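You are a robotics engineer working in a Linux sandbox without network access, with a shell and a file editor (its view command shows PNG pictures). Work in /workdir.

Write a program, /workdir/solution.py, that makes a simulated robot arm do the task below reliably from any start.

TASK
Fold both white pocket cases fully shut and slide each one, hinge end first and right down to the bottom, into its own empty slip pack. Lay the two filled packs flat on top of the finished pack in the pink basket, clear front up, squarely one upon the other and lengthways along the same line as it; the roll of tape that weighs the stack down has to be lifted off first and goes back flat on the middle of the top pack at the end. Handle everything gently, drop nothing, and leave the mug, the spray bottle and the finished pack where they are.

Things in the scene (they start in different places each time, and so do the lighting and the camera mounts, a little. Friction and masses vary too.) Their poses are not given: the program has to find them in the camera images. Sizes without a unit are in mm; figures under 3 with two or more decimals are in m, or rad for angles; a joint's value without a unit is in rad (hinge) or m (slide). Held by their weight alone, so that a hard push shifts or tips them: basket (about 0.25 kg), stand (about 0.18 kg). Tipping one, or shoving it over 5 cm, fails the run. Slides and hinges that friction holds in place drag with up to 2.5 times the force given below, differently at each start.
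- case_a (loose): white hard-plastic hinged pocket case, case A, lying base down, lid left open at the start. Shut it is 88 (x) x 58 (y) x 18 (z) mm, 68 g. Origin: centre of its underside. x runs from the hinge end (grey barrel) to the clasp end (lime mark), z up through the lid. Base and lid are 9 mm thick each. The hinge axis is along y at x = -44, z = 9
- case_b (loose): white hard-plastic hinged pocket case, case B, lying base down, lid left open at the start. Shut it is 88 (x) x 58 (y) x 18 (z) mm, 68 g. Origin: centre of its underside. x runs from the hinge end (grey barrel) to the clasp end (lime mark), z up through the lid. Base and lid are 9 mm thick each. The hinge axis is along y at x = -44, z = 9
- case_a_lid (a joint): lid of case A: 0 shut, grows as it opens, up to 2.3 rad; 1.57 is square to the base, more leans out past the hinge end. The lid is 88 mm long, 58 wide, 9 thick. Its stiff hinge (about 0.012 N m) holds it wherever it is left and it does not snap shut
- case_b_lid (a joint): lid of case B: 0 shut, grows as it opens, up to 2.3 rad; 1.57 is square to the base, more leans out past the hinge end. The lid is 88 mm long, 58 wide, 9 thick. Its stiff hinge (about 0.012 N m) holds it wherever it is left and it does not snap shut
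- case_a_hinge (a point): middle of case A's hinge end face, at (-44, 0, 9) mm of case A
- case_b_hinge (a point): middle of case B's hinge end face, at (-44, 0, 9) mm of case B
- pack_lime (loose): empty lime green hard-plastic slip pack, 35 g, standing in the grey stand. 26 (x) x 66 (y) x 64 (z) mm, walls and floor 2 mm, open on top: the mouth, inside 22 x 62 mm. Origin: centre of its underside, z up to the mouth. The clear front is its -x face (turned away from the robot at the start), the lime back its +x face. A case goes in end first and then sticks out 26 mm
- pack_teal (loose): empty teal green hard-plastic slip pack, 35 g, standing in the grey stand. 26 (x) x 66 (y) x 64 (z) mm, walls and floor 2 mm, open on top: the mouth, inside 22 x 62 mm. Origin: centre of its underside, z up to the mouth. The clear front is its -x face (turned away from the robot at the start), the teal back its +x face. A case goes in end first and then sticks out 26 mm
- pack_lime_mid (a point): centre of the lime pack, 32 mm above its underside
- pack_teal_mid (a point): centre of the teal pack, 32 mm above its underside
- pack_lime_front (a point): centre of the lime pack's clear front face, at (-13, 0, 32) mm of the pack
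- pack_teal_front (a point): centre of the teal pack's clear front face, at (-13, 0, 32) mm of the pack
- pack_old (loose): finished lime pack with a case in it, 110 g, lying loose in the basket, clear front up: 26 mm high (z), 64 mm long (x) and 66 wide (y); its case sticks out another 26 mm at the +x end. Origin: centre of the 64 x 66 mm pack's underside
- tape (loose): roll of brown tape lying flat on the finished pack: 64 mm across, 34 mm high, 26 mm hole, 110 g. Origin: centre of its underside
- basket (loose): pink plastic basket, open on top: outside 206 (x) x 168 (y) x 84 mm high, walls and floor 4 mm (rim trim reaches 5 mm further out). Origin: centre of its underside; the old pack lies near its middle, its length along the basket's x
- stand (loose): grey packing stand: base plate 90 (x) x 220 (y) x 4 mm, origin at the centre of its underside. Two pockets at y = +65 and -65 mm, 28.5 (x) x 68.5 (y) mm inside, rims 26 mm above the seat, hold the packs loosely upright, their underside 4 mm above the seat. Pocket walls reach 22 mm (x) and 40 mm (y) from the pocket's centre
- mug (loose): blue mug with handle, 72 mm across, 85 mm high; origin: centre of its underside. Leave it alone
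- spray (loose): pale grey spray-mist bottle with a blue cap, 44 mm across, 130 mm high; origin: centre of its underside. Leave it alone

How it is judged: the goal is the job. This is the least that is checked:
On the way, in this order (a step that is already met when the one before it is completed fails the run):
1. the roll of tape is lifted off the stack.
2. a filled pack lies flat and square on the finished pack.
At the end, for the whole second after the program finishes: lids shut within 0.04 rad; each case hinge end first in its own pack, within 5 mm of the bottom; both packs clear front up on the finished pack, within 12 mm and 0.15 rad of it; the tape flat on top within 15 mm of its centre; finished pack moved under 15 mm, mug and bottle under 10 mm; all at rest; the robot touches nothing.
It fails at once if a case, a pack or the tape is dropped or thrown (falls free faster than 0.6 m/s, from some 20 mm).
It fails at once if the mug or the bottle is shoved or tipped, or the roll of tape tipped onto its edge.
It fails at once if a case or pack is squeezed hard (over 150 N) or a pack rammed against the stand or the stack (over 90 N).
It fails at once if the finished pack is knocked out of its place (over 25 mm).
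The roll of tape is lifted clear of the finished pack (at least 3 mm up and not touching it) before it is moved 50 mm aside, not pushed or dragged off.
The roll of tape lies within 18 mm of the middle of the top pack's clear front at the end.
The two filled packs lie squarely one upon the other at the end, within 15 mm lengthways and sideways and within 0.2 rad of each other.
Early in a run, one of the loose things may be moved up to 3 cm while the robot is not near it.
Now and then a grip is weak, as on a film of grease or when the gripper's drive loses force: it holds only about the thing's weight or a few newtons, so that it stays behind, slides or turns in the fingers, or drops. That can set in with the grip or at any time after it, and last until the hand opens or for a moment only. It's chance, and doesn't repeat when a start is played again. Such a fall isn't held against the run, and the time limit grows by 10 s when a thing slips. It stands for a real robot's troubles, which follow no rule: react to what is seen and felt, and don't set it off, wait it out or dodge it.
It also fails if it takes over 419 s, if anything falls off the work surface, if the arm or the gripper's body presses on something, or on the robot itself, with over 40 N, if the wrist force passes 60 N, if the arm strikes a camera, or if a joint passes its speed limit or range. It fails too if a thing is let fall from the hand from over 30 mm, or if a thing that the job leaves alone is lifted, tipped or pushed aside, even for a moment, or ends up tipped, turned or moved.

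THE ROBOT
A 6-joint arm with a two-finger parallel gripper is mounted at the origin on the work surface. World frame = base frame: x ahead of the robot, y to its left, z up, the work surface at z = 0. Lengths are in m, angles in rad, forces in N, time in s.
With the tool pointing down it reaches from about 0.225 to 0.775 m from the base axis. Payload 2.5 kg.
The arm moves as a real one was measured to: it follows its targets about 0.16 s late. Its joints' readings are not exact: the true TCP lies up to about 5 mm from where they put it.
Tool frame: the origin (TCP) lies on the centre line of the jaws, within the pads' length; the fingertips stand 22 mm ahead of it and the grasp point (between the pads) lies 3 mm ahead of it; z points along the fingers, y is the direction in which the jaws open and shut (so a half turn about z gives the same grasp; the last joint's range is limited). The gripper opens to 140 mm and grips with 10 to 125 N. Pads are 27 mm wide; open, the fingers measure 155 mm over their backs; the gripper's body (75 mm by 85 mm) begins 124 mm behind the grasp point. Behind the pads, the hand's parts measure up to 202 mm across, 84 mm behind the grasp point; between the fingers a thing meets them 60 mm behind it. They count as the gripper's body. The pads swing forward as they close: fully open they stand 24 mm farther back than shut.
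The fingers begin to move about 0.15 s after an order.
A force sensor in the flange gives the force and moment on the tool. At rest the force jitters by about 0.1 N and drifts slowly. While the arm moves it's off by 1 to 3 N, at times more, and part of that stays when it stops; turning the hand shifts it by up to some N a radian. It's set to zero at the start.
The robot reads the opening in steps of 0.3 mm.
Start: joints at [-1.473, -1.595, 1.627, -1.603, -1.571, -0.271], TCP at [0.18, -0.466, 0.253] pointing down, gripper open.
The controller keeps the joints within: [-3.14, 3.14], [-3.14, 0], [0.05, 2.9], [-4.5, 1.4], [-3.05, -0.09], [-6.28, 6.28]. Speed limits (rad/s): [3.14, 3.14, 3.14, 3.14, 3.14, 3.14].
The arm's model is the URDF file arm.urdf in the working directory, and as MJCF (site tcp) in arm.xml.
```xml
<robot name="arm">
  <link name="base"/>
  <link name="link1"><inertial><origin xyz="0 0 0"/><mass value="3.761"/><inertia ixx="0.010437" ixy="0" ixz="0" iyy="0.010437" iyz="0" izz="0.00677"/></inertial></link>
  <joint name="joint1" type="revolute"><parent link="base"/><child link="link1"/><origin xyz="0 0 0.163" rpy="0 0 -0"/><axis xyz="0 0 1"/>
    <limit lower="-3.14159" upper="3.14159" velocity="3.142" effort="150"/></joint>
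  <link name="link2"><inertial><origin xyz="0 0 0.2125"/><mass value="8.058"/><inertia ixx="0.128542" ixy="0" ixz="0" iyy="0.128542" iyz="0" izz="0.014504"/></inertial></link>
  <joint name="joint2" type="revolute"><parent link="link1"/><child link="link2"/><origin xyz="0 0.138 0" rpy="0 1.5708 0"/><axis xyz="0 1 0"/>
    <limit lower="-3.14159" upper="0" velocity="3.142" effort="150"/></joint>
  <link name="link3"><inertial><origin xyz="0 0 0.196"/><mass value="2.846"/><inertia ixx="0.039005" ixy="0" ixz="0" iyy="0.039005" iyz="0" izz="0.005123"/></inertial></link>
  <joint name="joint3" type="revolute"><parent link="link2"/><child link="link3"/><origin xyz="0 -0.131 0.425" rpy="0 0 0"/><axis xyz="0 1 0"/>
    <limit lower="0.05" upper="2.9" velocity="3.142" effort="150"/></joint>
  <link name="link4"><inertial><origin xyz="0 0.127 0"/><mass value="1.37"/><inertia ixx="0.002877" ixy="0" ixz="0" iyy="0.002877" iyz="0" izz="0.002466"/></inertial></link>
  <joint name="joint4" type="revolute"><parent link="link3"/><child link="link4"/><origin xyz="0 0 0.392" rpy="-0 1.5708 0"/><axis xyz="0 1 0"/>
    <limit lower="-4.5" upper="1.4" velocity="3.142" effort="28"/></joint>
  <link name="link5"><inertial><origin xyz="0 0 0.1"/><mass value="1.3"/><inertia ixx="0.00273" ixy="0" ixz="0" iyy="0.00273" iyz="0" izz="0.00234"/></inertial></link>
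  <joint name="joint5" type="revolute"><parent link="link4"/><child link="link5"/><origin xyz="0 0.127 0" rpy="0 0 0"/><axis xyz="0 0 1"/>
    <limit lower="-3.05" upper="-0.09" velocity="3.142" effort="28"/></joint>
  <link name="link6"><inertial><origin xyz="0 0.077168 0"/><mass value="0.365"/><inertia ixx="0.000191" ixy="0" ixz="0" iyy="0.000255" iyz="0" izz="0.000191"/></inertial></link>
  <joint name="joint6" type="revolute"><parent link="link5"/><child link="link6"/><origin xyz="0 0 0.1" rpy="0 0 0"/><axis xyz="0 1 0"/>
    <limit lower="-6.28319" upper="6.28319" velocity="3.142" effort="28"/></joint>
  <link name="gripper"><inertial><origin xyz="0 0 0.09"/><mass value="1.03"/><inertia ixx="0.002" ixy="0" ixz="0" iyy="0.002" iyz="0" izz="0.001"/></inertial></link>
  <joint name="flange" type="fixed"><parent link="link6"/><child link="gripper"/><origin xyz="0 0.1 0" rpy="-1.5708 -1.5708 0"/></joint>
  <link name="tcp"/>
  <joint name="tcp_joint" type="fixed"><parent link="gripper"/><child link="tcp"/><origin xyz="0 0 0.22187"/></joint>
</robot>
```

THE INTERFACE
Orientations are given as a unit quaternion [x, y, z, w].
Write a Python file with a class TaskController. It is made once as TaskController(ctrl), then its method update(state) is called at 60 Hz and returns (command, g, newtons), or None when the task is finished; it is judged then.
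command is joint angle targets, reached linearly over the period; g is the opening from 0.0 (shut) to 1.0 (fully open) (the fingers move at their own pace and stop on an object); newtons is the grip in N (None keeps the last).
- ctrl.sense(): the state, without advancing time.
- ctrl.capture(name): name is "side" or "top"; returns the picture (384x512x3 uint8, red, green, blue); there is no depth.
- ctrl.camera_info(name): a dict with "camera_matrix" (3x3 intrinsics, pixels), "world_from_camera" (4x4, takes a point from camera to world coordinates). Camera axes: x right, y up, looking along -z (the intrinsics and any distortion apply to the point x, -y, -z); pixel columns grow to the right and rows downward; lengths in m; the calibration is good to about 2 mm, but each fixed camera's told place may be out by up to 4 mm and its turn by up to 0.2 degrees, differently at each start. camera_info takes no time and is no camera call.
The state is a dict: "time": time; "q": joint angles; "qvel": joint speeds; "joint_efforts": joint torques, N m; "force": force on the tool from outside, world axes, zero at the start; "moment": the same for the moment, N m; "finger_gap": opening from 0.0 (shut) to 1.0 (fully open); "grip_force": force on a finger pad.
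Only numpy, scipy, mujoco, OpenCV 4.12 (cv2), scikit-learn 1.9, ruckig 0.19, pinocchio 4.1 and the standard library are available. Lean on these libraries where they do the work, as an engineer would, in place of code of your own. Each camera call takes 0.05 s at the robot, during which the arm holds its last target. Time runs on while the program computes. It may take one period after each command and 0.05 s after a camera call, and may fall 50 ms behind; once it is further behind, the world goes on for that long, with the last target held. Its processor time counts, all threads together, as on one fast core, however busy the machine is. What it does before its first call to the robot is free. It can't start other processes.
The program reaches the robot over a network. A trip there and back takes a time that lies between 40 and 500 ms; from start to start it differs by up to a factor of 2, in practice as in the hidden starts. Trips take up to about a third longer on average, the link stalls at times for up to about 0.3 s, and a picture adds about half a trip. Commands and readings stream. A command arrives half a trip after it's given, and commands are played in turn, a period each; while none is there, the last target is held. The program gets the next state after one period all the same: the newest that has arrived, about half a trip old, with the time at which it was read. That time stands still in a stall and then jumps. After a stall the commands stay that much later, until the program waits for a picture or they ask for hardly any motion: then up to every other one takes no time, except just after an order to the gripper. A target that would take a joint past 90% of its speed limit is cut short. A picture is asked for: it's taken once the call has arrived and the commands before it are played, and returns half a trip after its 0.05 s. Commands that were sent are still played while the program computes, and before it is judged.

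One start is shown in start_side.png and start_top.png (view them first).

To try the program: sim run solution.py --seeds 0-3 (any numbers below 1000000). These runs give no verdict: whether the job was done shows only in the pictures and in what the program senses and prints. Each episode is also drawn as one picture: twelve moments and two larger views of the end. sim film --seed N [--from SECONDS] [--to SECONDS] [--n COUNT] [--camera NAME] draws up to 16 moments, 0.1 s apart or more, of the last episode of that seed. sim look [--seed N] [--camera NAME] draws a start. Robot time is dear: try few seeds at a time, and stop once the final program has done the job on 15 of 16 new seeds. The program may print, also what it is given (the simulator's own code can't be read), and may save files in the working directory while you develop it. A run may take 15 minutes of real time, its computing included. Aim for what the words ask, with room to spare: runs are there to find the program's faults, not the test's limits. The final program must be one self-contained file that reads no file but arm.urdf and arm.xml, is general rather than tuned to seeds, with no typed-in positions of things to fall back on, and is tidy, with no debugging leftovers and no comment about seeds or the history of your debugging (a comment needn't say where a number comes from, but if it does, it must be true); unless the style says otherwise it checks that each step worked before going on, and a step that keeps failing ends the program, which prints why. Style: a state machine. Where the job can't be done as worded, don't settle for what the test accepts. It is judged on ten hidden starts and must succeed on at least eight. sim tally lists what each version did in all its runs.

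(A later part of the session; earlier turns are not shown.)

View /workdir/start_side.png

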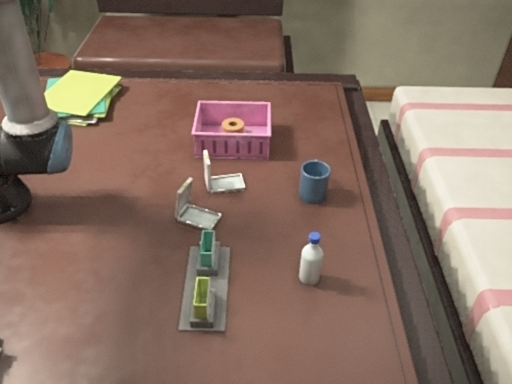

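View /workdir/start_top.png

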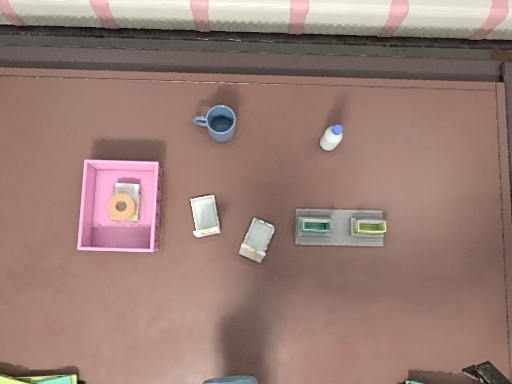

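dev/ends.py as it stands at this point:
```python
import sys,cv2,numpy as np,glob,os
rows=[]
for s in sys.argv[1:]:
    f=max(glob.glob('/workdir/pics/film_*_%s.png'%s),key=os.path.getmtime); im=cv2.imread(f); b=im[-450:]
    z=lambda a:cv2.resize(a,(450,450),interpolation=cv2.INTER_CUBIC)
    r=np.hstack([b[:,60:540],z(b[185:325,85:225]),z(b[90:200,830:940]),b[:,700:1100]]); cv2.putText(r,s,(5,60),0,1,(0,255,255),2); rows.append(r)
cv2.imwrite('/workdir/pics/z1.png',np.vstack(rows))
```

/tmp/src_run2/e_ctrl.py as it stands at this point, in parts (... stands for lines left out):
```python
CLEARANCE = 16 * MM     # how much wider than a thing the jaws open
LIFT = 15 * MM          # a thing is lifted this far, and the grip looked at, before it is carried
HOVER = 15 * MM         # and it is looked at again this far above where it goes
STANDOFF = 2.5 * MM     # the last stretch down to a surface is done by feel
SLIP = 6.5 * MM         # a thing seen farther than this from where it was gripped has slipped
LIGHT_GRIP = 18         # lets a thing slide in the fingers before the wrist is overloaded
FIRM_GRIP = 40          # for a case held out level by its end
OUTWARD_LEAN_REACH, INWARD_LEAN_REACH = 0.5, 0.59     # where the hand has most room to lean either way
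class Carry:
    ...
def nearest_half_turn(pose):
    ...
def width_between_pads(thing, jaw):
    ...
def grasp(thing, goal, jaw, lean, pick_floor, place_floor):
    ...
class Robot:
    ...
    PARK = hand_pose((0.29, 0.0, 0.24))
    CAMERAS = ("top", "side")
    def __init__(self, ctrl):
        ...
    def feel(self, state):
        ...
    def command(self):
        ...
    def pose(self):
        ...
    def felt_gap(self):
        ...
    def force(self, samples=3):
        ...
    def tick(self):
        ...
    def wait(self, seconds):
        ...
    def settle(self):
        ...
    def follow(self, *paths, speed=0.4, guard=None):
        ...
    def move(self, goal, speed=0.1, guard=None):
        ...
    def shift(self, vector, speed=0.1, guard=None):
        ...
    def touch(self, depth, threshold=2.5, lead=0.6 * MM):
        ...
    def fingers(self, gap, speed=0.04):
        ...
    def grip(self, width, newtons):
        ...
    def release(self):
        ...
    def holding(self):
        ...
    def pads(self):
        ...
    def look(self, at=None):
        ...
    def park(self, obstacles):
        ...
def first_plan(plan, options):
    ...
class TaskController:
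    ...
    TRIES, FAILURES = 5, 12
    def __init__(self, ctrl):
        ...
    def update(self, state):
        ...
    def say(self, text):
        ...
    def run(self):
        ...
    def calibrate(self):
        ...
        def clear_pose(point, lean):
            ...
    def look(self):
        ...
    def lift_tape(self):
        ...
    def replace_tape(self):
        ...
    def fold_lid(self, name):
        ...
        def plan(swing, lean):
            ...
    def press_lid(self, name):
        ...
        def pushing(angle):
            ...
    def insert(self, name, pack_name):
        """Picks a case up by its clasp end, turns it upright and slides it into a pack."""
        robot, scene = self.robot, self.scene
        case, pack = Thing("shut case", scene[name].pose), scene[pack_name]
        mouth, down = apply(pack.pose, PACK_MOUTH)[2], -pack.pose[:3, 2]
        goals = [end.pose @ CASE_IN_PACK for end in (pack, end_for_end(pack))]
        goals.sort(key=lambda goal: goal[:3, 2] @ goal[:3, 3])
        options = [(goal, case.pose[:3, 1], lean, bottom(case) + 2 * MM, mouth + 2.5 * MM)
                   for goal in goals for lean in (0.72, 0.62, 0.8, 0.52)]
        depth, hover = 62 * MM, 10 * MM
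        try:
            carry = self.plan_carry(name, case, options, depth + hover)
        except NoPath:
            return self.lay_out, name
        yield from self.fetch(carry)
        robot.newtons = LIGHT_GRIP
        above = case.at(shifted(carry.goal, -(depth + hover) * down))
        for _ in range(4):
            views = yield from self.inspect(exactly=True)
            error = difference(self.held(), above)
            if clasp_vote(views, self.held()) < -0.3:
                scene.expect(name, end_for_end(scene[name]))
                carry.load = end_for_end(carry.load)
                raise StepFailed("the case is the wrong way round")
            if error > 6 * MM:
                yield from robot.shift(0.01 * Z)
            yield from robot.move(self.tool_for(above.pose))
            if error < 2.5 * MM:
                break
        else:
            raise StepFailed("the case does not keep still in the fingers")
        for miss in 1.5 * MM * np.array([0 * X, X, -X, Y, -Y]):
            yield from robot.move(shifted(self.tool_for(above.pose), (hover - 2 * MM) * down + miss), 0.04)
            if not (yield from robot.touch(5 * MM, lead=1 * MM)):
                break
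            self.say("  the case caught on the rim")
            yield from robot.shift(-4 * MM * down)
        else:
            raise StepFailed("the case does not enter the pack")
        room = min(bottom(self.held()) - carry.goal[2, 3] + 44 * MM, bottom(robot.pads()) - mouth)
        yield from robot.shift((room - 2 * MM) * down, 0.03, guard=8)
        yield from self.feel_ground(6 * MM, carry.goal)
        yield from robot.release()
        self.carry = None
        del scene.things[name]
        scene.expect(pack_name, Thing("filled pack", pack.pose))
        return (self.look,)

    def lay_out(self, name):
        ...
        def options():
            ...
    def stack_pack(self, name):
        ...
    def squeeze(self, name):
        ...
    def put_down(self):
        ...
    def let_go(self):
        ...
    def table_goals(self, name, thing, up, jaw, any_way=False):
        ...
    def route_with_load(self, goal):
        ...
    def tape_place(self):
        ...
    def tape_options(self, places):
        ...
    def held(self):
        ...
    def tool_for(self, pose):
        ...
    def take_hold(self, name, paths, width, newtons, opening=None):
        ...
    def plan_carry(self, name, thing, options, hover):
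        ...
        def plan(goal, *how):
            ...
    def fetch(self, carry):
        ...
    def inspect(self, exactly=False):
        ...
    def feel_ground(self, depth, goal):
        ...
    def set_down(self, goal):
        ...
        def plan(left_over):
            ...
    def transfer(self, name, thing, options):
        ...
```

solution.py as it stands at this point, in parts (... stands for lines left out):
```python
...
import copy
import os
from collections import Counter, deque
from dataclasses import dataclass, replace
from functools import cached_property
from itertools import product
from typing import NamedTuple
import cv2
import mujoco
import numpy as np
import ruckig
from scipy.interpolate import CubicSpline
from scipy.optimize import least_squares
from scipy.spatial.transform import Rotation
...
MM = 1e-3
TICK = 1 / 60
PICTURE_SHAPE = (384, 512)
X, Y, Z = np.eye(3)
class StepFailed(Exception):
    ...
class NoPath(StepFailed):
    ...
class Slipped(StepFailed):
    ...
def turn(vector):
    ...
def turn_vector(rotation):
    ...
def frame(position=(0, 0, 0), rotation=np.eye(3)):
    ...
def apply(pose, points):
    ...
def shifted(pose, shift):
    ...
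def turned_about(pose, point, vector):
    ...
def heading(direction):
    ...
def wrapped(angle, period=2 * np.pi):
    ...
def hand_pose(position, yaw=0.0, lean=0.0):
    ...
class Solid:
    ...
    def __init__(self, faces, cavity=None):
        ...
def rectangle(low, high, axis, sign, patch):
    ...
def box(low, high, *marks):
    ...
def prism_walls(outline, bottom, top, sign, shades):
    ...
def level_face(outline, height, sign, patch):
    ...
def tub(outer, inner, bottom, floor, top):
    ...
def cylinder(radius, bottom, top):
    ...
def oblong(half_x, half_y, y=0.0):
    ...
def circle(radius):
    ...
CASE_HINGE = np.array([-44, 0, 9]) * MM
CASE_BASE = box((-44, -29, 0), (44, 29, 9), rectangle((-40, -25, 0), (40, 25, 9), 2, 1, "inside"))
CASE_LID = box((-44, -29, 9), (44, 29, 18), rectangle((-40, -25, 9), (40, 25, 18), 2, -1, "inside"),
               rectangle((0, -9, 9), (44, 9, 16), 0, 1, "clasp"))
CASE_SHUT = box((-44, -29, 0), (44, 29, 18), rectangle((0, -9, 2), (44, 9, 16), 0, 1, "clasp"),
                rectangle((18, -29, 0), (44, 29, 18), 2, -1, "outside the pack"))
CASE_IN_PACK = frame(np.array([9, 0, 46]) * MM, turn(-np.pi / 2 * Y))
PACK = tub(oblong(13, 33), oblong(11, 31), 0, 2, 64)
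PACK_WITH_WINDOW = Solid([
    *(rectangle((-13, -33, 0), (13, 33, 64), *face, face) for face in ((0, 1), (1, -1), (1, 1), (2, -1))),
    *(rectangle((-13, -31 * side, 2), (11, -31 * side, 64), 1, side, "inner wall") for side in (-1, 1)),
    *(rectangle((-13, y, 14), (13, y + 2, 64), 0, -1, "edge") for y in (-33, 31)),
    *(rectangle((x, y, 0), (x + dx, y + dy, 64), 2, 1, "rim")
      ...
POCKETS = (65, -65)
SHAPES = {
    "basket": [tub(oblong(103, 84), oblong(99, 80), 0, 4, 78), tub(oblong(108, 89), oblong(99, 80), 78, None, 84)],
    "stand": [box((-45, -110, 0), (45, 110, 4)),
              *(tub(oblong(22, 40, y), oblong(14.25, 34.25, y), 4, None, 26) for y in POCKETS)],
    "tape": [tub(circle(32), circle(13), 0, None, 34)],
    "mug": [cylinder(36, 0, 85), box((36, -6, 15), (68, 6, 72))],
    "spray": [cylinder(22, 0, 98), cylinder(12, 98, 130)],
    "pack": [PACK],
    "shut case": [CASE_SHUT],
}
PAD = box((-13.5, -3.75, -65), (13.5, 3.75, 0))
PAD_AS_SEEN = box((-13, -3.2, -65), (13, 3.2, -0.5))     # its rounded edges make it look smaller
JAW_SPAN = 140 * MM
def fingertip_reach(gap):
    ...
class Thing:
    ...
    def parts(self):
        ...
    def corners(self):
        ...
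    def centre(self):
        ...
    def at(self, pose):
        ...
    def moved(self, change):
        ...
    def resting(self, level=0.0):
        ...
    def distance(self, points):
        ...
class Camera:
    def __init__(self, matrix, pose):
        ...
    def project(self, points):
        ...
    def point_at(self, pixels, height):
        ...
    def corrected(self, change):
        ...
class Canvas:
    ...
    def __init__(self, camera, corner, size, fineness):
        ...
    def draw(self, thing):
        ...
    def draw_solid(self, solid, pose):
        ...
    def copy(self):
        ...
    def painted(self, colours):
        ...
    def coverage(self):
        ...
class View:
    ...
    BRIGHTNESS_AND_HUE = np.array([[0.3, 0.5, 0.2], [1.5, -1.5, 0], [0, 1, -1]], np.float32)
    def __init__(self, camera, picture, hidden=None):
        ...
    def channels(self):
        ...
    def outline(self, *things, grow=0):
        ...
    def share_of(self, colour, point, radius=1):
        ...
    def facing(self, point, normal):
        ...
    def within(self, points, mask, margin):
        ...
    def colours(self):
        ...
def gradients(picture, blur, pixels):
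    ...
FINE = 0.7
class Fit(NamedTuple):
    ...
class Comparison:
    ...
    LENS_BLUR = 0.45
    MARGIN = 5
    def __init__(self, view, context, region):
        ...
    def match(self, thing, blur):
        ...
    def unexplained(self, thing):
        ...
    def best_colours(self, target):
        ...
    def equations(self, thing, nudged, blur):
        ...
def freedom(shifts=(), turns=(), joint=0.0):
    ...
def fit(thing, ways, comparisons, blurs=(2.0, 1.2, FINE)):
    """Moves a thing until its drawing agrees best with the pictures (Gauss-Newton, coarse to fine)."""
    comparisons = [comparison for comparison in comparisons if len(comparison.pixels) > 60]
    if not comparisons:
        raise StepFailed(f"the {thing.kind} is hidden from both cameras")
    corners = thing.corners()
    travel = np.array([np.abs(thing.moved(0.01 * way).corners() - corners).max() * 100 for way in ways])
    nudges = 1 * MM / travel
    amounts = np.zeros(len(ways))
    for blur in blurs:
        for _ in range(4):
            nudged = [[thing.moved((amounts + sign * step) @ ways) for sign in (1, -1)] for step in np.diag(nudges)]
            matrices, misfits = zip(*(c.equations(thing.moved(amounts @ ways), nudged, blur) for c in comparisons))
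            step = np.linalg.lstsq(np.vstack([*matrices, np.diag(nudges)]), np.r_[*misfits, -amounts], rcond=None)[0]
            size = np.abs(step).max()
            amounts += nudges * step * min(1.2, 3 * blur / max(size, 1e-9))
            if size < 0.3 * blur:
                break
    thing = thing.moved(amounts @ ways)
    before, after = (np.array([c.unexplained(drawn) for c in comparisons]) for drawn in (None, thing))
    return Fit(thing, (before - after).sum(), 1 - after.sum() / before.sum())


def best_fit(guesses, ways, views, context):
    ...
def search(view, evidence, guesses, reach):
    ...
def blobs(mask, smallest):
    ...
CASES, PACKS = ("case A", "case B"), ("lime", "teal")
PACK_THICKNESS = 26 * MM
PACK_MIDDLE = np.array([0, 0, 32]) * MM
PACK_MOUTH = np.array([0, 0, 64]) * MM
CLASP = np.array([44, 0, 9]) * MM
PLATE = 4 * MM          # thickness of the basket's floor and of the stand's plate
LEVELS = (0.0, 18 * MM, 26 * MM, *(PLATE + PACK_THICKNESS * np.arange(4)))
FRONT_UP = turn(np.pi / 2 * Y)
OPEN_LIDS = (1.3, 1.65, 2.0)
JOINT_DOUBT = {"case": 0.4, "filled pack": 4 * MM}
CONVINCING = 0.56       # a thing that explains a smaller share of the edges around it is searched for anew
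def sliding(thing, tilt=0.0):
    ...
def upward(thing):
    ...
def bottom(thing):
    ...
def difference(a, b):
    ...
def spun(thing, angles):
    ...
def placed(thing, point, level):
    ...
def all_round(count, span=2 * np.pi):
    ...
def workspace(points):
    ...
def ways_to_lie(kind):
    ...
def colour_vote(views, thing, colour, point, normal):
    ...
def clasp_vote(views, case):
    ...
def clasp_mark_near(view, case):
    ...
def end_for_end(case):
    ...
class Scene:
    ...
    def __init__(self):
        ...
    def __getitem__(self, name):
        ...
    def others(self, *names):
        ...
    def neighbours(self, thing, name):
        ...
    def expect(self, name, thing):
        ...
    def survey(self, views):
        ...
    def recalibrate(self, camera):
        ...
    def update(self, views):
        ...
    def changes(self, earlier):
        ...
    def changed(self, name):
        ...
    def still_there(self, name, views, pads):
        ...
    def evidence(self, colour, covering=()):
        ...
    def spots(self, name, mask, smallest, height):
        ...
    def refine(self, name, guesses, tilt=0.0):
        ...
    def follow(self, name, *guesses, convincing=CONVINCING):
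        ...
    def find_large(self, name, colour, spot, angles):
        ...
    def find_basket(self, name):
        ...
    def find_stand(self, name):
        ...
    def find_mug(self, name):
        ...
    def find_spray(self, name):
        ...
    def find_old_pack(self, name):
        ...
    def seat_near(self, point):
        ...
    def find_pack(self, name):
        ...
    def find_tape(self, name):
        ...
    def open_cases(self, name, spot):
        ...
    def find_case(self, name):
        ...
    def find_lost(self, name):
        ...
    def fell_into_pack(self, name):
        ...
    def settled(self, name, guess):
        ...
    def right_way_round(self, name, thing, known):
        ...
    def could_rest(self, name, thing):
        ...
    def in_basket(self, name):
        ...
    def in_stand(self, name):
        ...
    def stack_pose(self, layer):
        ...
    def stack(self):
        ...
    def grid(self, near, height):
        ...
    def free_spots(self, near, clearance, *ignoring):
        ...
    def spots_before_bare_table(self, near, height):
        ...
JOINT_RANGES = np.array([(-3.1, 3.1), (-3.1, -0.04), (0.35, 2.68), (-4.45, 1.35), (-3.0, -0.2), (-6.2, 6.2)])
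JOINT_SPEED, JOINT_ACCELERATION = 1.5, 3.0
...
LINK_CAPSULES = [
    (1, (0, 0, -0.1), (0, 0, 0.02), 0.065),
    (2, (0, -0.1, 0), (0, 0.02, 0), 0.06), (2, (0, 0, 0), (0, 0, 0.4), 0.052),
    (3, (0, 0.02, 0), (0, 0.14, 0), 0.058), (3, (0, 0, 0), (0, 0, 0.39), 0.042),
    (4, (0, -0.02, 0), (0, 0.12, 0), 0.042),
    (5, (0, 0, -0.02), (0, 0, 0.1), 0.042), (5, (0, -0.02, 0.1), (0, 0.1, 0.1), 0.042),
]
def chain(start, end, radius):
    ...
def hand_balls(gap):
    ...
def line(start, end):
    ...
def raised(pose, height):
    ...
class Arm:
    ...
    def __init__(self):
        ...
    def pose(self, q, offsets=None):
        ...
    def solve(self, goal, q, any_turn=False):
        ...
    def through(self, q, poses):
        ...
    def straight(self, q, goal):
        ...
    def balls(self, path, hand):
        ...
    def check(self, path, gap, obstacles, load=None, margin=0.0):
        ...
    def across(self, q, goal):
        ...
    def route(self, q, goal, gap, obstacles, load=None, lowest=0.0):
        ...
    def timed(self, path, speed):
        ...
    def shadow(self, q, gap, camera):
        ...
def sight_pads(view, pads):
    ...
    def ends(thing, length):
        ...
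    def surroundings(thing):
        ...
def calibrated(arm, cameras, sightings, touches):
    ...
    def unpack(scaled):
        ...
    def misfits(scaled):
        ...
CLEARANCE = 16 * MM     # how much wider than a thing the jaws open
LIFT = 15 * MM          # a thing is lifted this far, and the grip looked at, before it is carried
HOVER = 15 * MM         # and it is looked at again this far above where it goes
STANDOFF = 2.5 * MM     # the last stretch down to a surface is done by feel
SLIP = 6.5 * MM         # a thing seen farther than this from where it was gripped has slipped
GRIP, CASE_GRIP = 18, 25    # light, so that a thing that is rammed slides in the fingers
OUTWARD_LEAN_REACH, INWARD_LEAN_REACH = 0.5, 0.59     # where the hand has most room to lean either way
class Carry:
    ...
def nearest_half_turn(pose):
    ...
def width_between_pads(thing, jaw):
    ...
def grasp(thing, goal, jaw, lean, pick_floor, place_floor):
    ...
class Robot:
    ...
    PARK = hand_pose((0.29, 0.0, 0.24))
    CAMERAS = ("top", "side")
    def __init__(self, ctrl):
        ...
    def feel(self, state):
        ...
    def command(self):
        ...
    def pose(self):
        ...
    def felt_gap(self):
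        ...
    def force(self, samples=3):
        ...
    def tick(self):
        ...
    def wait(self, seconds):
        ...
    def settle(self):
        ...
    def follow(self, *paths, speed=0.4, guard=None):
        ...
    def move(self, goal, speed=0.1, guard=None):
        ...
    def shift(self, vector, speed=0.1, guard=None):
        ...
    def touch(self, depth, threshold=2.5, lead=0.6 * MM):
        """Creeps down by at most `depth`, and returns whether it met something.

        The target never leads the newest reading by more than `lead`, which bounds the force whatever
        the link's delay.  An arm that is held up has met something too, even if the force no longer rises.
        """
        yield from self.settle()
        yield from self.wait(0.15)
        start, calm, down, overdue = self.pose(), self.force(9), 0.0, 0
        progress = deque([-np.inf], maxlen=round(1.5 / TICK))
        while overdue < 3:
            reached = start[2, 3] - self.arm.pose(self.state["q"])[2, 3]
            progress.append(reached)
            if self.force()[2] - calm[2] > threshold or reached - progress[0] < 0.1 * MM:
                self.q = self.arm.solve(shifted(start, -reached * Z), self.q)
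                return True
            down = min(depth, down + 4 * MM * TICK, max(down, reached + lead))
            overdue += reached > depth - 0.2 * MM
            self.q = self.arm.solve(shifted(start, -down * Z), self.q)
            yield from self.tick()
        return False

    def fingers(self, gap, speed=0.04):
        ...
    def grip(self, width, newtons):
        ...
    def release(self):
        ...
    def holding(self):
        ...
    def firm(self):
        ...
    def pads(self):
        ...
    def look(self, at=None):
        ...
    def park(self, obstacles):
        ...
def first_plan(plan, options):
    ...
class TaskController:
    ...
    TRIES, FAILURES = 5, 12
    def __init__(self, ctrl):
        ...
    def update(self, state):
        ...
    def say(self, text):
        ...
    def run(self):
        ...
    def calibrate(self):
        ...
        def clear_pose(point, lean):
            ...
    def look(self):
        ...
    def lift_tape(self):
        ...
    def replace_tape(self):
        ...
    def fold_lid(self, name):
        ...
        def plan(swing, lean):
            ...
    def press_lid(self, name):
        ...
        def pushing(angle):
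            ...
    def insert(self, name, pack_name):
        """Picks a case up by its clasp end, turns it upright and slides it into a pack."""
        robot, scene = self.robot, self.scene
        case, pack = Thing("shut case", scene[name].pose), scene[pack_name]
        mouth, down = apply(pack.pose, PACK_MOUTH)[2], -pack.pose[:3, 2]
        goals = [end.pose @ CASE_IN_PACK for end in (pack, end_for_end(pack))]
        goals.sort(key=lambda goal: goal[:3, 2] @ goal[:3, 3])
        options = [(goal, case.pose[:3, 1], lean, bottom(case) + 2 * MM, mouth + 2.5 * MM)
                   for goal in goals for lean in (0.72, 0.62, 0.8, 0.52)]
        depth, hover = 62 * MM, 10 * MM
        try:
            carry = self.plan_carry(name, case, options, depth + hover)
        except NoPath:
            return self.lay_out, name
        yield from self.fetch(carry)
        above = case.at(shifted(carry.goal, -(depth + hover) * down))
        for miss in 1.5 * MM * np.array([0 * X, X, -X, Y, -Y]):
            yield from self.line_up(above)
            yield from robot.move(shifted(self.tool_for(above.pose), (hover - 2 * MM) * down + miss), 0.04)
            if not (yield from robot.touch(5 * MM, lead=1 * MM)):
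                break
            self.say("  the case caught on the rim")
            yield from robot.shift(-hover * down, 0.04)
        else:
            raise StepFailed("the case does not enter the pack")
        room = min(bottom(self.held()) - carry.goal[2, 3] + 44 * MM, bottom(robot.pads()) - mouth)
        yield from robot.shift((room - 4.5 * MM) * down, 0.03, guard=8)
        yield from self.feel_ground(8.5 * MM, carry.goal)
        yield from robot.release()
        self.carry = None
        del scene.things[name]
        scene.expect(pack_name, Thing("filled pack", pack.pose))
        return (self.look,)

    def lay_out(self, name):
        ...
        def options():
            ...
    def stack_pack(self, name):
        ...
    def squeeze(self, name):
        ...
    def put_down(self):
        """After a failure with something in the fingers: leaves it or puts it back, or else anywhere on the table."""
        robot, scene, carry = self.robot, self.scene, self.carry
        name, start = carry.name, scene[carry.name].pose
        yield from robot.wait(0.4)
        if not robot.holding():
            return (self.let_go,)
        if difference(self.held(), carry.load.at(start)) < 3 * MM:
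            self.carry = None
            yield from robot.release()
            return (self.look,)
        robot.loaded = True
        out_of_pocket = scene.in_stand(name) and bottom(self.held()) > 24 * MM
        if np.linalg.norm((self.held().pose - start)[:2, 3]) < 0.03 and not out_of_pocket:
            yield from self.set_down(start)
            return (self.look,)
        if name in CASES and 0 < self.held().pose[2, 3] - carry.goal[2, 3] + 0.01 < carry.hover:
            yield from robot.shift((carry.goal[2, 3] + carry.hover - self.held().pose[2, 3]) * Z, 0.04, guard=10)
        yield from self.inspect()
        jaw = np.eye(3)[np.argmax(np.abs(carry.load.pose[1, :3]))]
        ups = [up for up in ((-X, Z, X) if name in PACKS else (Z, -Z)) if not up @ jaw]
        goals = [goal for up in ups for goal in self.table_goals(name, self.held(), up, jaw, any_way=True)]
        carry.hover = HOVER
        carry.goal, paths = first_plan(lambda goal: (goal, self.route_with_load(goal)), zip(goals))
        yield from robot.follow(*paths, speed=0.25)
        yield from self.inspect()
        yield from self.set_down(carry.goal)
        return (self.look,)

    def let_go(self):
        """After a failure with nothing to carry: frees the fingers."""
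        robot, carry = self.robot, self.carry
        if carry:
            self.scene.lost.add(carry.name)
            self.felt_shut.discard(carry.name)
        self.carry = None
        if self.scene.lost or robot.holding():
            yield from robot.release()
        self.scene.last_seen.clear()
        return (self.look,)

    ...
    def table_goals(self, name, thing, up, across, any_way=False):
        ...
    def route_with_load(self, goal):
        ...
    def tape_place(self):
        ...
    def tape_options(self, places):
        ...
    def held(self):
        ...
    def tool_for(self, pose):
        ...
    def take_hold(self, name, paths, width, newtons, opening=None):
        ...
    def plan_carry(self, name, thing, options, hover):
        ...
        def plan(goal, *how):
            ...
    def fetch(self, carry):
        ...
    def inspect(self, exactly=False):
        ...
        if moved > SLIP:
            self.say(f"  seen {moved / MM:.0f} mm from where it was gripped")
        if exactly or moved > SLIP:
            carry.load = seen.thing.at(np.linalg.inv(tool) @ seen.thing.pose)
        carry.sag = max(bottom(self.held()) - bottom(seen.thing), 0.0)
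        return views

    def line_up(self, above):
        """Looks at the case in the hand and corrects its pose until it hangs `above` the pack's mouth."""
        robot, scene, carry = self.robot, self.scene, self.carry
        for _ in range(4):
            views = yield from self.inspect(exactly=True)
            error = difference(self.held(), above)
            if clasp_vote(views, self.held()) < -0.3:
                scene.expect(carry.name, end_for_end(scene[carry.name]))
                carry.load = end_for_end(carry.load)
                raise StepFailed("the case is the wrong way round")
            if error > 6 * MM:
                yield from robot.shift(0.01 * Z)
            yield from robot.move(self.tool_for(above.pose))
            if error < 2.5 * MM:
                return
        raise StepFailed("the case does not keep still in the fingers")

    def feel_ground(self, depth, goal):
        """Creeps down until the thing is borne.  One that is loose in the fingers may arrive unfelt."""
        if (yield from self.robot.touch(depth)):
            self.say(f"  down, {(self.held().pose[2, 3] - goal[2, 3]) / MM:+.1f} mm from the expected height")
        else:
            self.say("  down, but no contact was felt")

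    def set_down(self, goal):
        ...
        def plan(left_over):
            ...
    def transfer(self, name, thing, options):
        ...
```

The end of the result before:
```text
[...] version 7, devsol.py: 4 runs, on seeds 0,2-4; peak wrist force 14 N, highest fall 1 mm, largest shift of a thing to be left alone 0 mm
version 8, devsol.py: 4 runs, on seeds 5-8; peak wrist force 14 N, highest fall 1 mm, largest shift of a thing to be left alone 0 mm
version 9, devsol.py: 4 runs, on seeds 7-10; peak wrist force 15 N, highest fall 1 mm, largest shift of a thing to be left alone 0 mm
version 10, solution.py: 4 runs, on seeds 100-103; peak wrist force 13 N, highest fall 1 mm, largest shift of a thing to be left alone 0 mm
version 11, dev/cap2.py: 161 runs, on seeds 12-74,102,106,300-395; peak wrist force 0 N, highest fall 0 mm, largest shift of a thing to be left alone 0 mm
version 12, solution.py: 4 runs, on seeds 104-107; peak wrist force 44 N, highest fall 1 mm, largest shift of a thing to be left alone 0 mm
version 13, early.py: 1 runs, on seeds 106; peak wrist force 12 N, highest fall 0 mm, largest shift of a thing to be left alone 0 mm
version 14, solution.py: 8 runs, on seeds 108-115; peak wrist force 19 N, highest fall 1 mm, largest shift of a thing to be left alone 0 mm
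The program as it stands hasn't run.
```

```bash
cd /workdir && cp solution.py /tmp/v15.py && (setsid nohup timeout 690 sim run solution.py --seeds 116-119 > fin5.log 2>&1 &) ; python - <<'EOF'
import hashlib,re
s=open('/tmp/v15.py').read()
def sub(a,b):
    global s; assert s.count(a)==1,a; s=s.replace(a,b)
sub("  An arm that is held up has met something too, even if the force no longer rises.","")
sub("        progress = deque([-np.inf], maxlen=round(1.5 / TICK))\n","")
sub("            progress.append(reached)\n","")
sub(" or reached - progress[0] < 0.1 * MM:",":")
i,j=s.index("    def line_up"),s.index("    def feel_ground"); body=s[i:j]; s=s[:i]+s[j:]
loop=body[body.index("        for _ in range(4):"):body.index("                return\n")].replace("carry.name","name")+'                break\n        else:\n            raise StepFailed("the case does not keep still in the fingers")\n'
sub("            yield from self.line_up(above)\n","")
sub("        for miss in 1.5",loop+"        for miss in 1.5")
sub("robot.shift(-hover * down, 0.04)","robot.shift(-4 * MM * down)")
sub("room - 4.5","room - 3.5"); sub("feel_ground(8.5","feel_ground(7.5")
open('/tmp/v14.py','w').write(s); print(hashlib.md5(s.encode()).hexdigest())
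EOF
for f in /tmp/my_3[01][0-9].log; do echo "== $f"; sed -n '/insert case A/,$p' $f | cut -c1-130 | head -16; done
```

```text
8a7ccd71bcfd88586549e8194869036c
== /tmp/my_301.log
  91.3 s  insert case A lime
   >>> weak at 104.6 (4, 6.8, np.float64(0.12), np.float64(0.36))
 104.7 s  'insert case A lime' failed: it slid out of the fingers
 104.7 s  put down
 108.4 s  insert case B teal
 140.3 s    down, -0.8 mm from the expected height
 144.3 s  lay out lime
== /tmp/my_302.log
  88.5 s  insert case A lime
 111.0 s    down, +0.3 mm from the expected height
 115.1 s  insert case B teal
   >>> weak at 132.4 (5, 10.0, np.float64(0.12), np.float64(0.41))
 132.5 s  'insert case B teal' failed: it slid out of the fingers
 132.5 s  put down
 136.3 s  lay out teal
== /tmp/my_303.log
  89.4 s  insert case A lime
   >>> weak at 105.9 (4, 10.3, np.float64(0.4), np.float64(0.65))
 106.2 s  'insert case A lime' failed: it slid out of the fingers
 106.2 s  put down
 110.1 s  insert case B teal
 138.2 s    down, -0.0 mm from the expected height
 142.7 s  lay out teal
== /tmp/my_304.log
  90.1 s  insert case A lime
 113.8 s    down, +0.5 mm from the expected height
 117.8 s  insert case B teal
   >>> weak at 134.8 (5, 9.8, np.float64(0.2), np.float64(0.4))
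 134.9 s  'insert case B teal' failed: it slid out of the fingers
 134.9 s  put down
 138.5 s  lay out lime
== /tmp/my_305.log
  89.0 s  insert case A lime
 112.0 s    down, +0.5 mm from the expected height
 116.1 s  insert case B teal
   >>> weak at 129.2 (5, 5.6, np.float64(0.4), np.float64(0.31))
 129.3 s  'insert case B teal' failed: it slid out of the fingers
 129.3 s  put down
      ## teal err 6 true [ 551. -342.   37.] up [-0.1 -0.   1. ] j0.00 | est pack [ 548. -342.   36.] up [0. 0. 1.] j0.000 ; case 
 132.9 s  lay out case B
 151.3 s  'lay out case B' failed: it is no longer where it was seen
      ## teal err 6 true [ 551. -342.   37.] up [-0.1 -0.   1. ] j0.00 | est pack [ 548. -342.   36.] up [0. 0. 1.] j0.000 ; case 
 155.3 s  lay out case B
 175.9 s    seen 8 mm from where it was gripped
 175.9 s  'lay out case B' failed: it has moved in the fingers
 175.9 s  put down
 183.8 s    down, -5.9 mm from the expected height
      ## case A err 10 true [ 608. -361.   32.] up [-0.55 -0.    0.84] j-0.00 | est case [ 593. -360.   73.] up [-0.55 -0.    0.84
== /tmp/my_306.log
  91.0 s  insert case A lime
   >>> weak at 104.2 (4, 6.9, np.float64(0.08), np.float64(0.65))
 112.1 s    down, +2.8 mm from the expected height
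 116.1 s  insert case B teal
 139.9 s    down, +0.2 mm from the expected height
 144.0 s  lay out lime
== /tmp/my_307.log
  90.8 s  insert case A lime
 114.4 s    down, +0.4 mm from the expected height
 118.6 s  insert case B teal
   >>> weak at 135.6 (5, 9.0, np.float64(0.4), np.float64(0.56))
 135.7 s  'insert case B teal' failed: it slid out of the fingers
 135.7 s  put down
 139.5 s  lay out lime
== /tmp/my_308.log
  88.5 s  insert case A lime
 115.9 s    down, -0.3 mm from the expected height
 120.1 s  insert case B teal
   >>> weak at 138.1 (5, 10.6, np.float64(0.08), np.float64(0.87))
 144.7 s    down, -0.1 mm from the expected height
 149.0 s  lay out teal
== /tmp/my_309.log
  89.2 s  insert case A lime
   >>> weak at 104.3 (4, 8.8, np.float64(0.08), np.float64(0.87))
 113.4 s    down, +0.7 mm from the expected height
 117.5 s  insert case B teal
 144.2 s    down, +0.3 mm from the expected height
 148.2 s  lay out lime
== /tmp/my_310.log
  89.0 s  insert case A lime
   >>> weak at 101.3 (4, 6.0, np.float64(0.08), np.float64(0.68))
 111.4 s    down, +0.4 mm from the expected height
 115.6 s  insert case B teal
 138.8 s    down, +0.4 mm from the expected height
 143.0 s  lay out teal
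== /tmp/my_311.log
  90.2 s  insert case A lime
 113.7 s    down, +0.2 mm from the expected height
 117.7 s  insert case B teal
   >>> weak at 136.1 (5, 10.7, np.float64(0.2), np.float64(0.62))
 139.2 s  'insert case B teal' failed: it met something on the way
 139.2 s  put down
 142.4 s    seen 10 mm from where it was gripped
 153.9 s    down, -3.4 mm from the expected height
      ## case A err 29 true [501.  21.  42.] up [-0.92  0.   -0.39] j0.80 | est case [505.  20.  36.] up [ 0.45 -0.01  0.89] j0.60
 158.2 s  lay out case B
 179.6 s  'lay out case B' failed: it cannot be made out in the hand
 179.6 s  put down
 195.3 s    down, but no contact was felt
      ## case A err 37 true [507.  14.  32.] up [-0.66  0.   -0.76] j1.71 | est case [511.  13.  25.] up [0. 0. 1.] j2.042
 199.5 s  fold lid case B
 213.7 s  'fold lid case B' failed: the fingers stopped at 52 mm, not 58 mm
== /tmp/my_312.log
  87.2 s  insert case A lime
 112.1 s    down, -0.5 mm from the expected height
 116.2 s  insert case B teal
   >>> weak at 132.7 (5, 8.5, np.float64(0.2), np.float64(0.54))
 132.9 s  'insert case B teal' failed: it slid out of the fingers
 132.9 s  put down
 136.7 s  lay out teal
== /tmp/my_313.log
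  88.9 s  insert case A lime
   >>> weak at 108.1 (4, 11.8, np.float64(0.12), np.float64(0.5))
 108.2 s  'insert case A lime' failed: it slid out of the fingers
 108.2 s  put down
 112.0 s  insert case B teal
 143.1 s    down, +0.4 mm from the expected height
 147.3 s  lay out teal
== /tmp/my_314.log
  89.8 s  insert case A lime
 112.6 s    down, +1.1 mm from the expected height
 116.7 s  insert case B teal
   >>> weak at 131.8 (5, 6.0, np.float64(0.2), np.float64(0.85))
 133.1 s    seen 10 mm from where it was gripped
 145.7 s    down, +0.5 mm from the expected height
 149.8 s  lay out teal
== /tmp/my_315.log
  92.0 s  insert case A lime
 115.3 s    down, +0.4 mm from the expected height
 119.3 s  insert case B teal
   >>> weak at 133.2 (5, 5.8, np.float64(0.12), np.float64(0.35))
 133.4 s  'insert case B teal' failed: it slid out of the fingers
 133.4 s  put down
      ## case A err 18 true [ 686. -171.    9.] up [-0. -0. -1.] j-0.00 | est case [ 686. -172.    9.] up [0. 0. 1.] j0.023
 137.2 s  insert case B teal
 169.9 s    down, +0.4 mm from the expected height
 175.4 s  lay out teal
== /tmp/my_316.log
  90.7 s  insert case A lime
 114.5 s    down, -0.2 mm from the expected height
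 118.5 s  insert case B teal
   >>> weak at 131.4 (5, 5.6, np.float64(99.0), np.float64(0.8))
 138.5 s  'insert case B teal' failed: the case does not keep still in the fingers
 138.5 s  put down
 142.6 s  'put down' failed: it slid out of the fingers
 142.6 s  put down
      ## case A err 0 true [540.  -4.  29.] up [-0. -1.  0.] j0.00 | est case [539.  -4.  29.] up [ 0. -1.  0.] j0.007
 146.1 s  lay out case B
 168.8 s    down, +0.4 mm from the expected height
 173.1 s  insert case B teal
 196.0 s    down, +0.0 mm from the expected height
 200.9 s  lay out teal
== /tmp/my_317.log
  88.7 s  insert case A lime
 112.3 s    down, +0.1 mm from the expected height
 116.4 s  insert case B teal
   >>> weak at 129.6 (5, 6.0, np.float64(0.08), np.float64(0.57))
 130.3 s    seen 9 mm from where it was gripped
 142.7 s    down, +0.4 mm from the expected height
 146.9 s  lay out teal
== /tmp/my_318.log
  87.2 s  insert case A lime
 110.7 s    down, -0.0 mm from the expected height
 114.7 s  insert case B teal
   >>> weak at 132.7 (5, 10.3, np.float64(0.12), np.float64(0.47))
 132.8 s  'insert case B teal' failed: it slid out of the fingers
 132.8 s  put down
 136.6 s  lay out teal
```

```bash
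cd /workdir && tail -n 2 /tmp/my_305.log /tmp/my_311.log | cut -c1-140; for i in $(seq 1 128); do pgrep -f "sim run" >/dev/null || break; grep -q "^4 run" fin5.log && break; sleep 5; done; cut -c1-170 fin5.log; grep -q "^4 run" fin5.log && python dev/ends.py 116 117 118 119; timeout 15 sim tally | tail -3; md5sum solution.py
```

```text
==> /tmp/my_305.log <==
 286.7 s    down, +0.8 mm from the expected height
 290.8 s  lay out lime

==> /tmp/my_311.log <==
      ## case A err 76 true [507.  14.  32.] up [-0.66  0.   -0.76] j1.71 | est case [498.  14.  24.] up [0. 0. 1.] j2.175
 277.0 s  giving up on 'fold lid case B': the fingers stopped at 52 mm, not 58 mm
bash: line 15: setsid: command not found
version 13, early.py: 1 runs, on seeds 106; peak wrist force 12 N, highest fall 0 mm, largest shift of a thing to be left alone 0 mm
version 14, solution.py: 8 runs, on seeds 108-115; peak wrist force 19 N, highest fall 1 mm, largest shift of a thing to be left alone 0 mm
The program as it stands hasn't run.
b9d3c6f67793e35c1befc3cfdbe75dba  solution.py
```

```bash
cd /workdir && timeout 690 sim run solution.py --seeds 116-119 > fin5.log 2>&1; cut -c1-170 fin5.log; grep -q "^4 run" fin5.log && python dev/ends.py 116 117 118 119; timeout 15 sim tally | tail -3; md5sum solution.py; awk 'length>120' solution.py
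```

View /workdir/pics/z1.png

```text
seed 116: ran (278.59 s, 32.62 s of it while the program computed)
  peaks (forces smoothed over 0.04 s; joint_speed as a share of its limit): {'wrist_N': 8.0, 'joint_speed': 0.48}
  printed:
       0.0 s  calibrate
      24.7 s  lift tape
      45.6 s    down, +0.2 mm from the expected height
      50.7 s  fold lid case A
      61.4 s  press lid case A
      68.6 s    lid down, -0.2 mm from the expected height
      71.7 s  fold lid case B
      81.5 s  press lid case B
      89.1 s    lid down, -0.1 mm from the expected height
      92.2 s  insert case A lime
     113.7 s    down, -0.2 mm from the expected height
     118.0 s  insert case B teal
     147.0 s    down, +0.1 mm from the expected height
     151.4 s  lay out teal
     171.4 s    down, +0.5 mm from the expected height
     176.2 s  stack pack teal
     197.2 s    down, +0.4 mm from the expected height
     203.1 s  lay out lime
     223.5 s    down, -0.1 mm from the expected height
     228.3 s  stack pack lime
     246.1 s    down, -0.0 mm from the expected height
     251.9 s  replace tape
     269.6 s    down, +0.3 mm from the expected height
     274.1 s  done
seed 117: ran (268.42 s, 23.17 s of it while the program computed)
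  peaks (forces smoothed over 0.04 s; joint_speed as a share of its limit): {'wrist_N': 12.08, 'joint_speed': 0.48}
  printed:
       0.0 s  calibrate
      26.1 s  lift tape
      45.5 s    down, +0.1 mm from the expected height
      50.1 s  fold lid case A
      62.0 s  press lid case A
      69.9 s    lid down, -0.0 mm from the expected height
      73.3 s  fold lid case B
      82.4 s  press lid case B
      89.9 s    lid down, -0.0 mm from the expected height
      93.1 s  insert case A lime
     115.5 s    down, +1.5 mm from the expected height
     119.7 s  insert case B teal
     143.8 s    down, +1.8 mm from the expected height
     147.9 s  lay out lime
     167.6 s    down, -0.7 mm from the expected height
     172.6 s  stack pack lime
     188.9 s    down, +4.0 mm from the expected height
     195.1 s  lay out teal
     215.8 s    down, -0.4 mm from the expected height
     220.8 s  stack pack teal
     236.8 s    down, +0.5 mm from the expected height
     242.8 s  replace tape
     260.1 s    down, +0.4 mm from the expected height
     264.4 s  done
seed 118: ran (287.62 s, 24.29 s of it while the program computed)
  peaks (forces smoothed over 0.04 s; joint_speed as a share of its limit): {'wrist_N': 12.47, 'joint_speed': 0.48}
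  printed:
       0.0 s  calibrate
      28.1 s  lift tape
      50.0 s    down, +0.1 mm from the expected height
      54.9 s  fold lid case A
      66.1 s  press lid case A
      73.9 s    lid down, +0.3 mm from the expected height
      77.2 s  fold lid case B
      87.7 s  press lid case B
      95.2 s    lid down, +0.3 mm from the expected height
      98.6 s  insert case A lime
     122.5 s    down, +0.6 mm from the expected height
     127.0 s  insert case B teal
     155.3 s    down, +0.4 mm from the expected height
     159.9 s  lay out teal
     181.4 s    down, +0.3 mm from the expected height
     186.5 s  stack pack teal
     204.6 s    down, +0.4 mm from the expected height
     211.0 s  lay out lime
     233.7 s    down, +0.9 mm from the expected height
     238.9 s  stack pack lime
     255.9 s    down, +0.5 mm from the expected height
     262.3 s  replace tape
     278.8 s    down, +0.5 mm from the expected height
     283.1 s  done
seed 119: ran (279.33 s, 21.72 s of it while the program computed)
  peaks (forces smoothed over 0.04 s; joint_speed as a share of its limit): {'wrist_N': 12.38, 'joint_speed': 0.48}
  printed:
       0.0 s  calibrate
      27.5 s  lift tape
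      47.6 s    down, +0.1 mm from the expected height
      52.6 s  fold lid case A
      65.3 s  press lid case A
      73.0 s    lid down, +0.5 mm from the expected height
      76.5 s  fold lid case B
      87.5 s  press lid case B
      94.9 s    lid down, +0.5 mm from the expected height
      98.4 s  insert case A lime
     123.6 s    down, +2.2 mm from the expected height
     128.3 s  insert case B teal
     154.1 s    down, +2.2 mm from the expected height
     158.6 s  lay out lime
     178.7 s    down, +0.8 mm from the expected height
     183.9 s  stack pack lime
     201.1 s    down, +0.5 mm from the expected height
     206.4 s  lay out teal
     228.3 s    down, +0.9 mm from the expected height
     233.7 s  stack pack teal
     250.1 s    down, +0.5 mm from the expected height
     255.5 s  replace tape
     271.6 s    down, +0.5 mm from the expected height
     276.2 s  done
seed 116 drawn, picture: /workdir/pics/film_211_116.png
seed 117 drawn, picture: /workdir/pics/film_211_117.png
seed 118 drawn, picture: /workdir/pics/film_211_118.png
seed 119 drawn, picture: /workdir/pics/film_211_119.png
4 run
version 13, early.py: 1 runs, on seeds 106; peak wrist force 12 N, highest fall 0 mm, largest shift of a thing to be left alone 0 mm
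version 14, solution.py: 8 runs, on seeds 108-115; peak wrist force 19 N, highest fall 1 mm, largest shift of a thing to be left alone 0 mm
version 15, solution.py as it stands: 4 runs, on seeds 116-119; peak wrist force 12 N, highest fall 1 mm, largest shift of a thing to be left alone 0 mm
b9d3c6f67793e35c1befc3cfdbe75dba  solution.py
```

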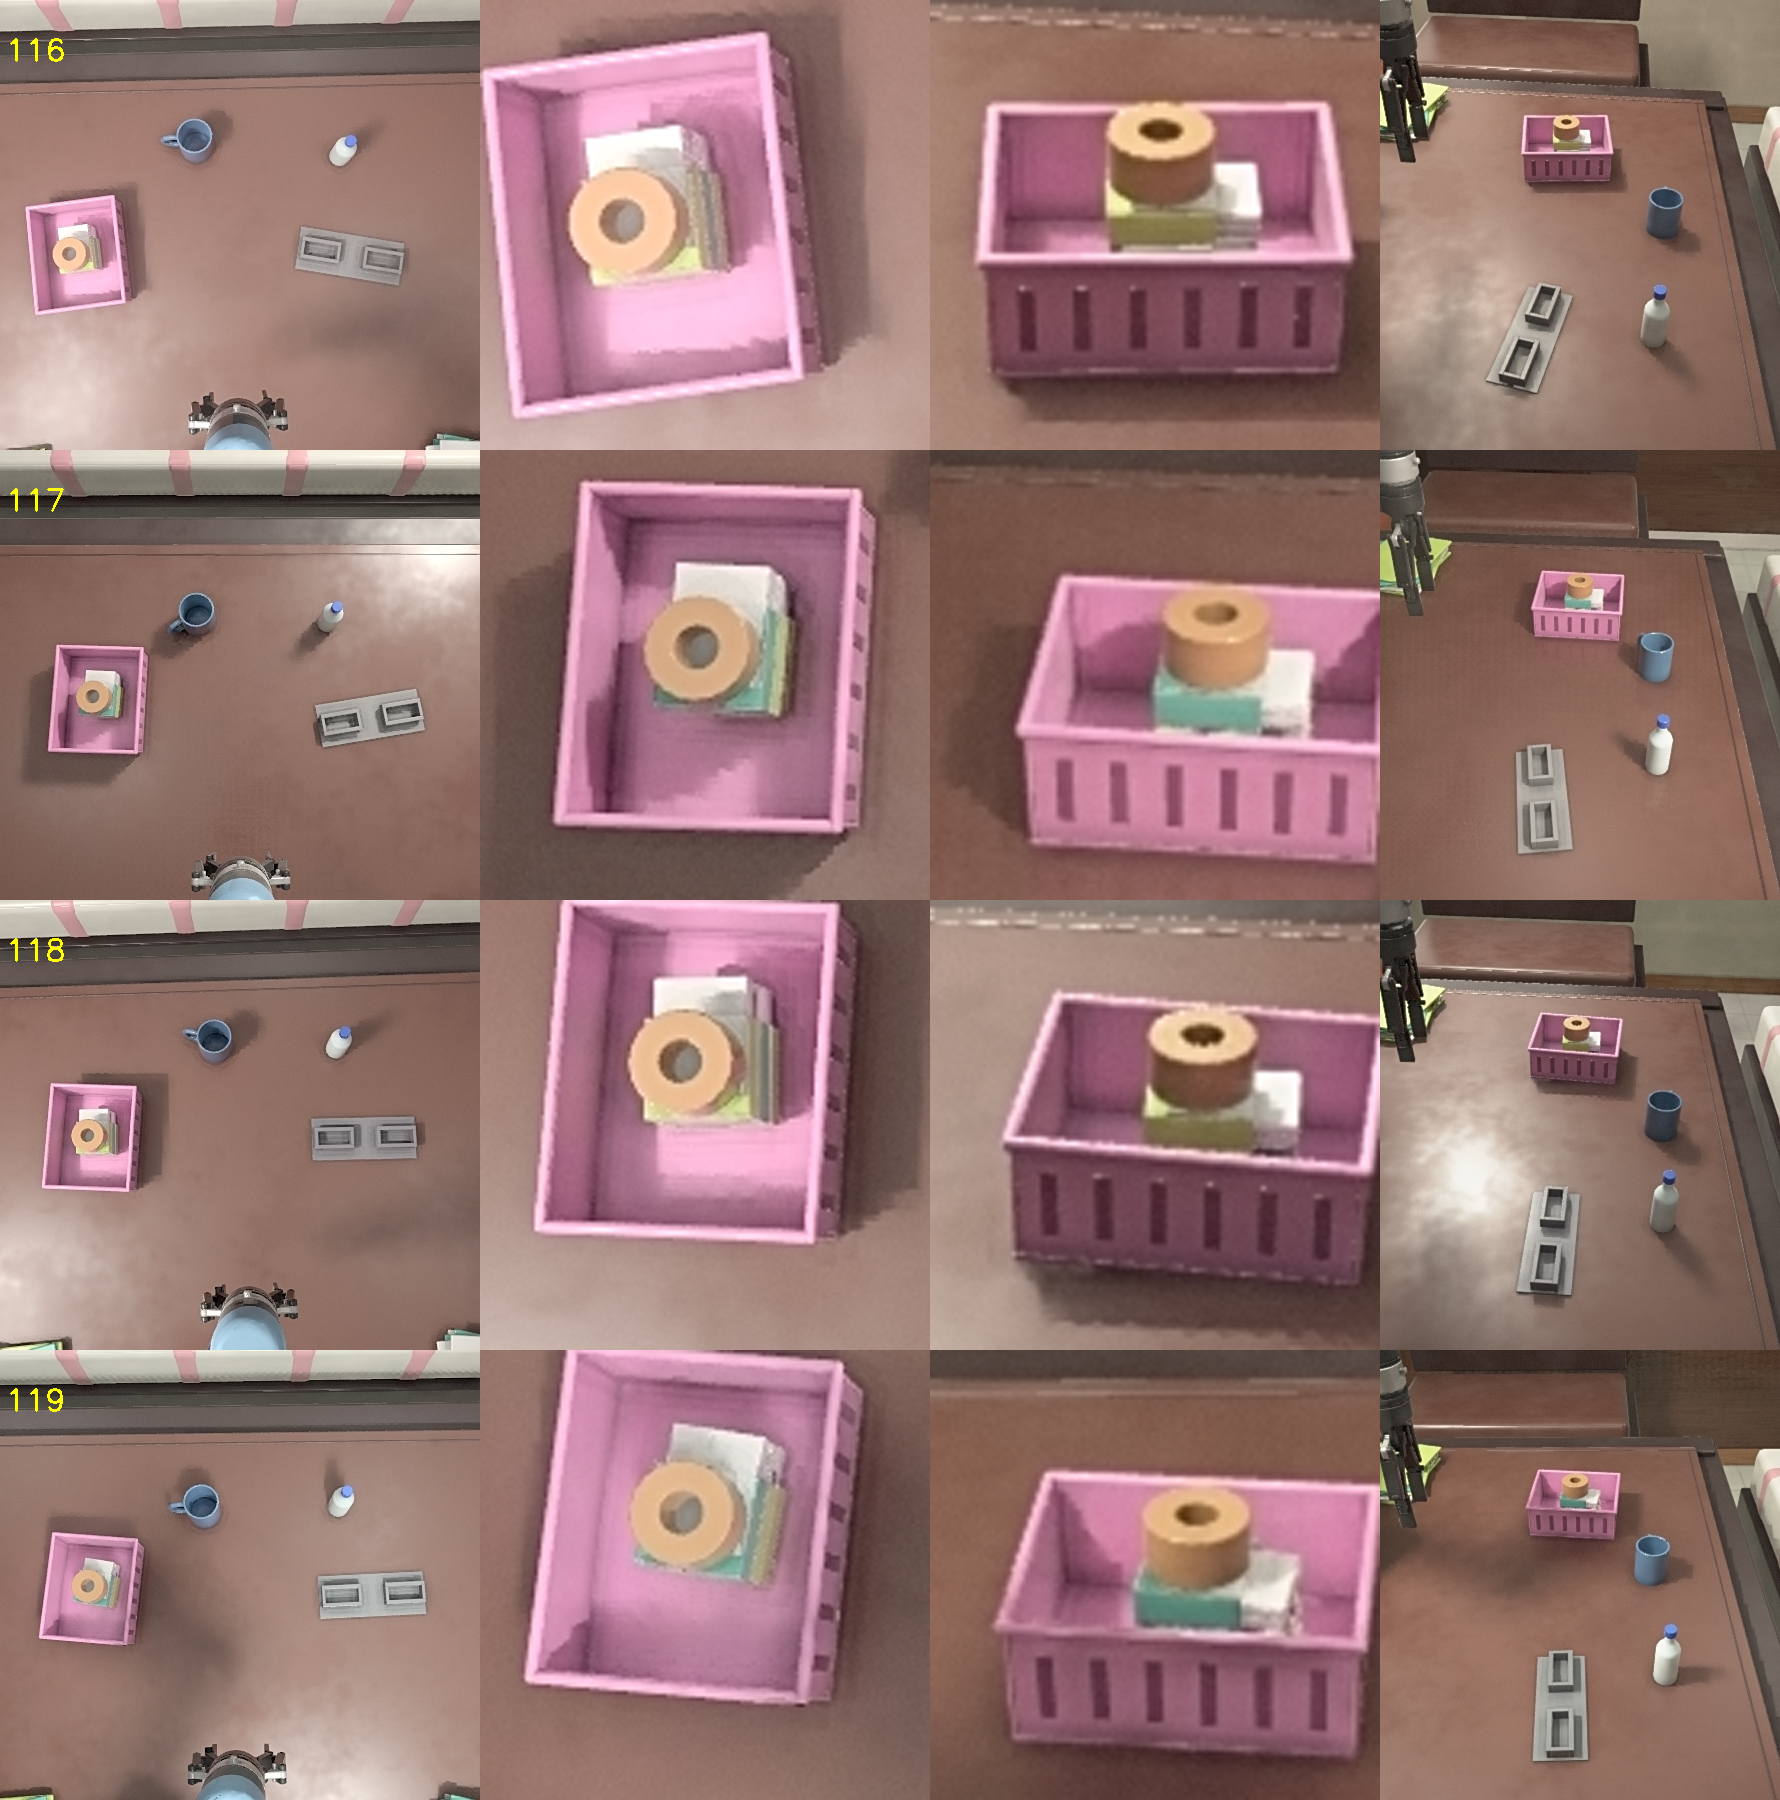

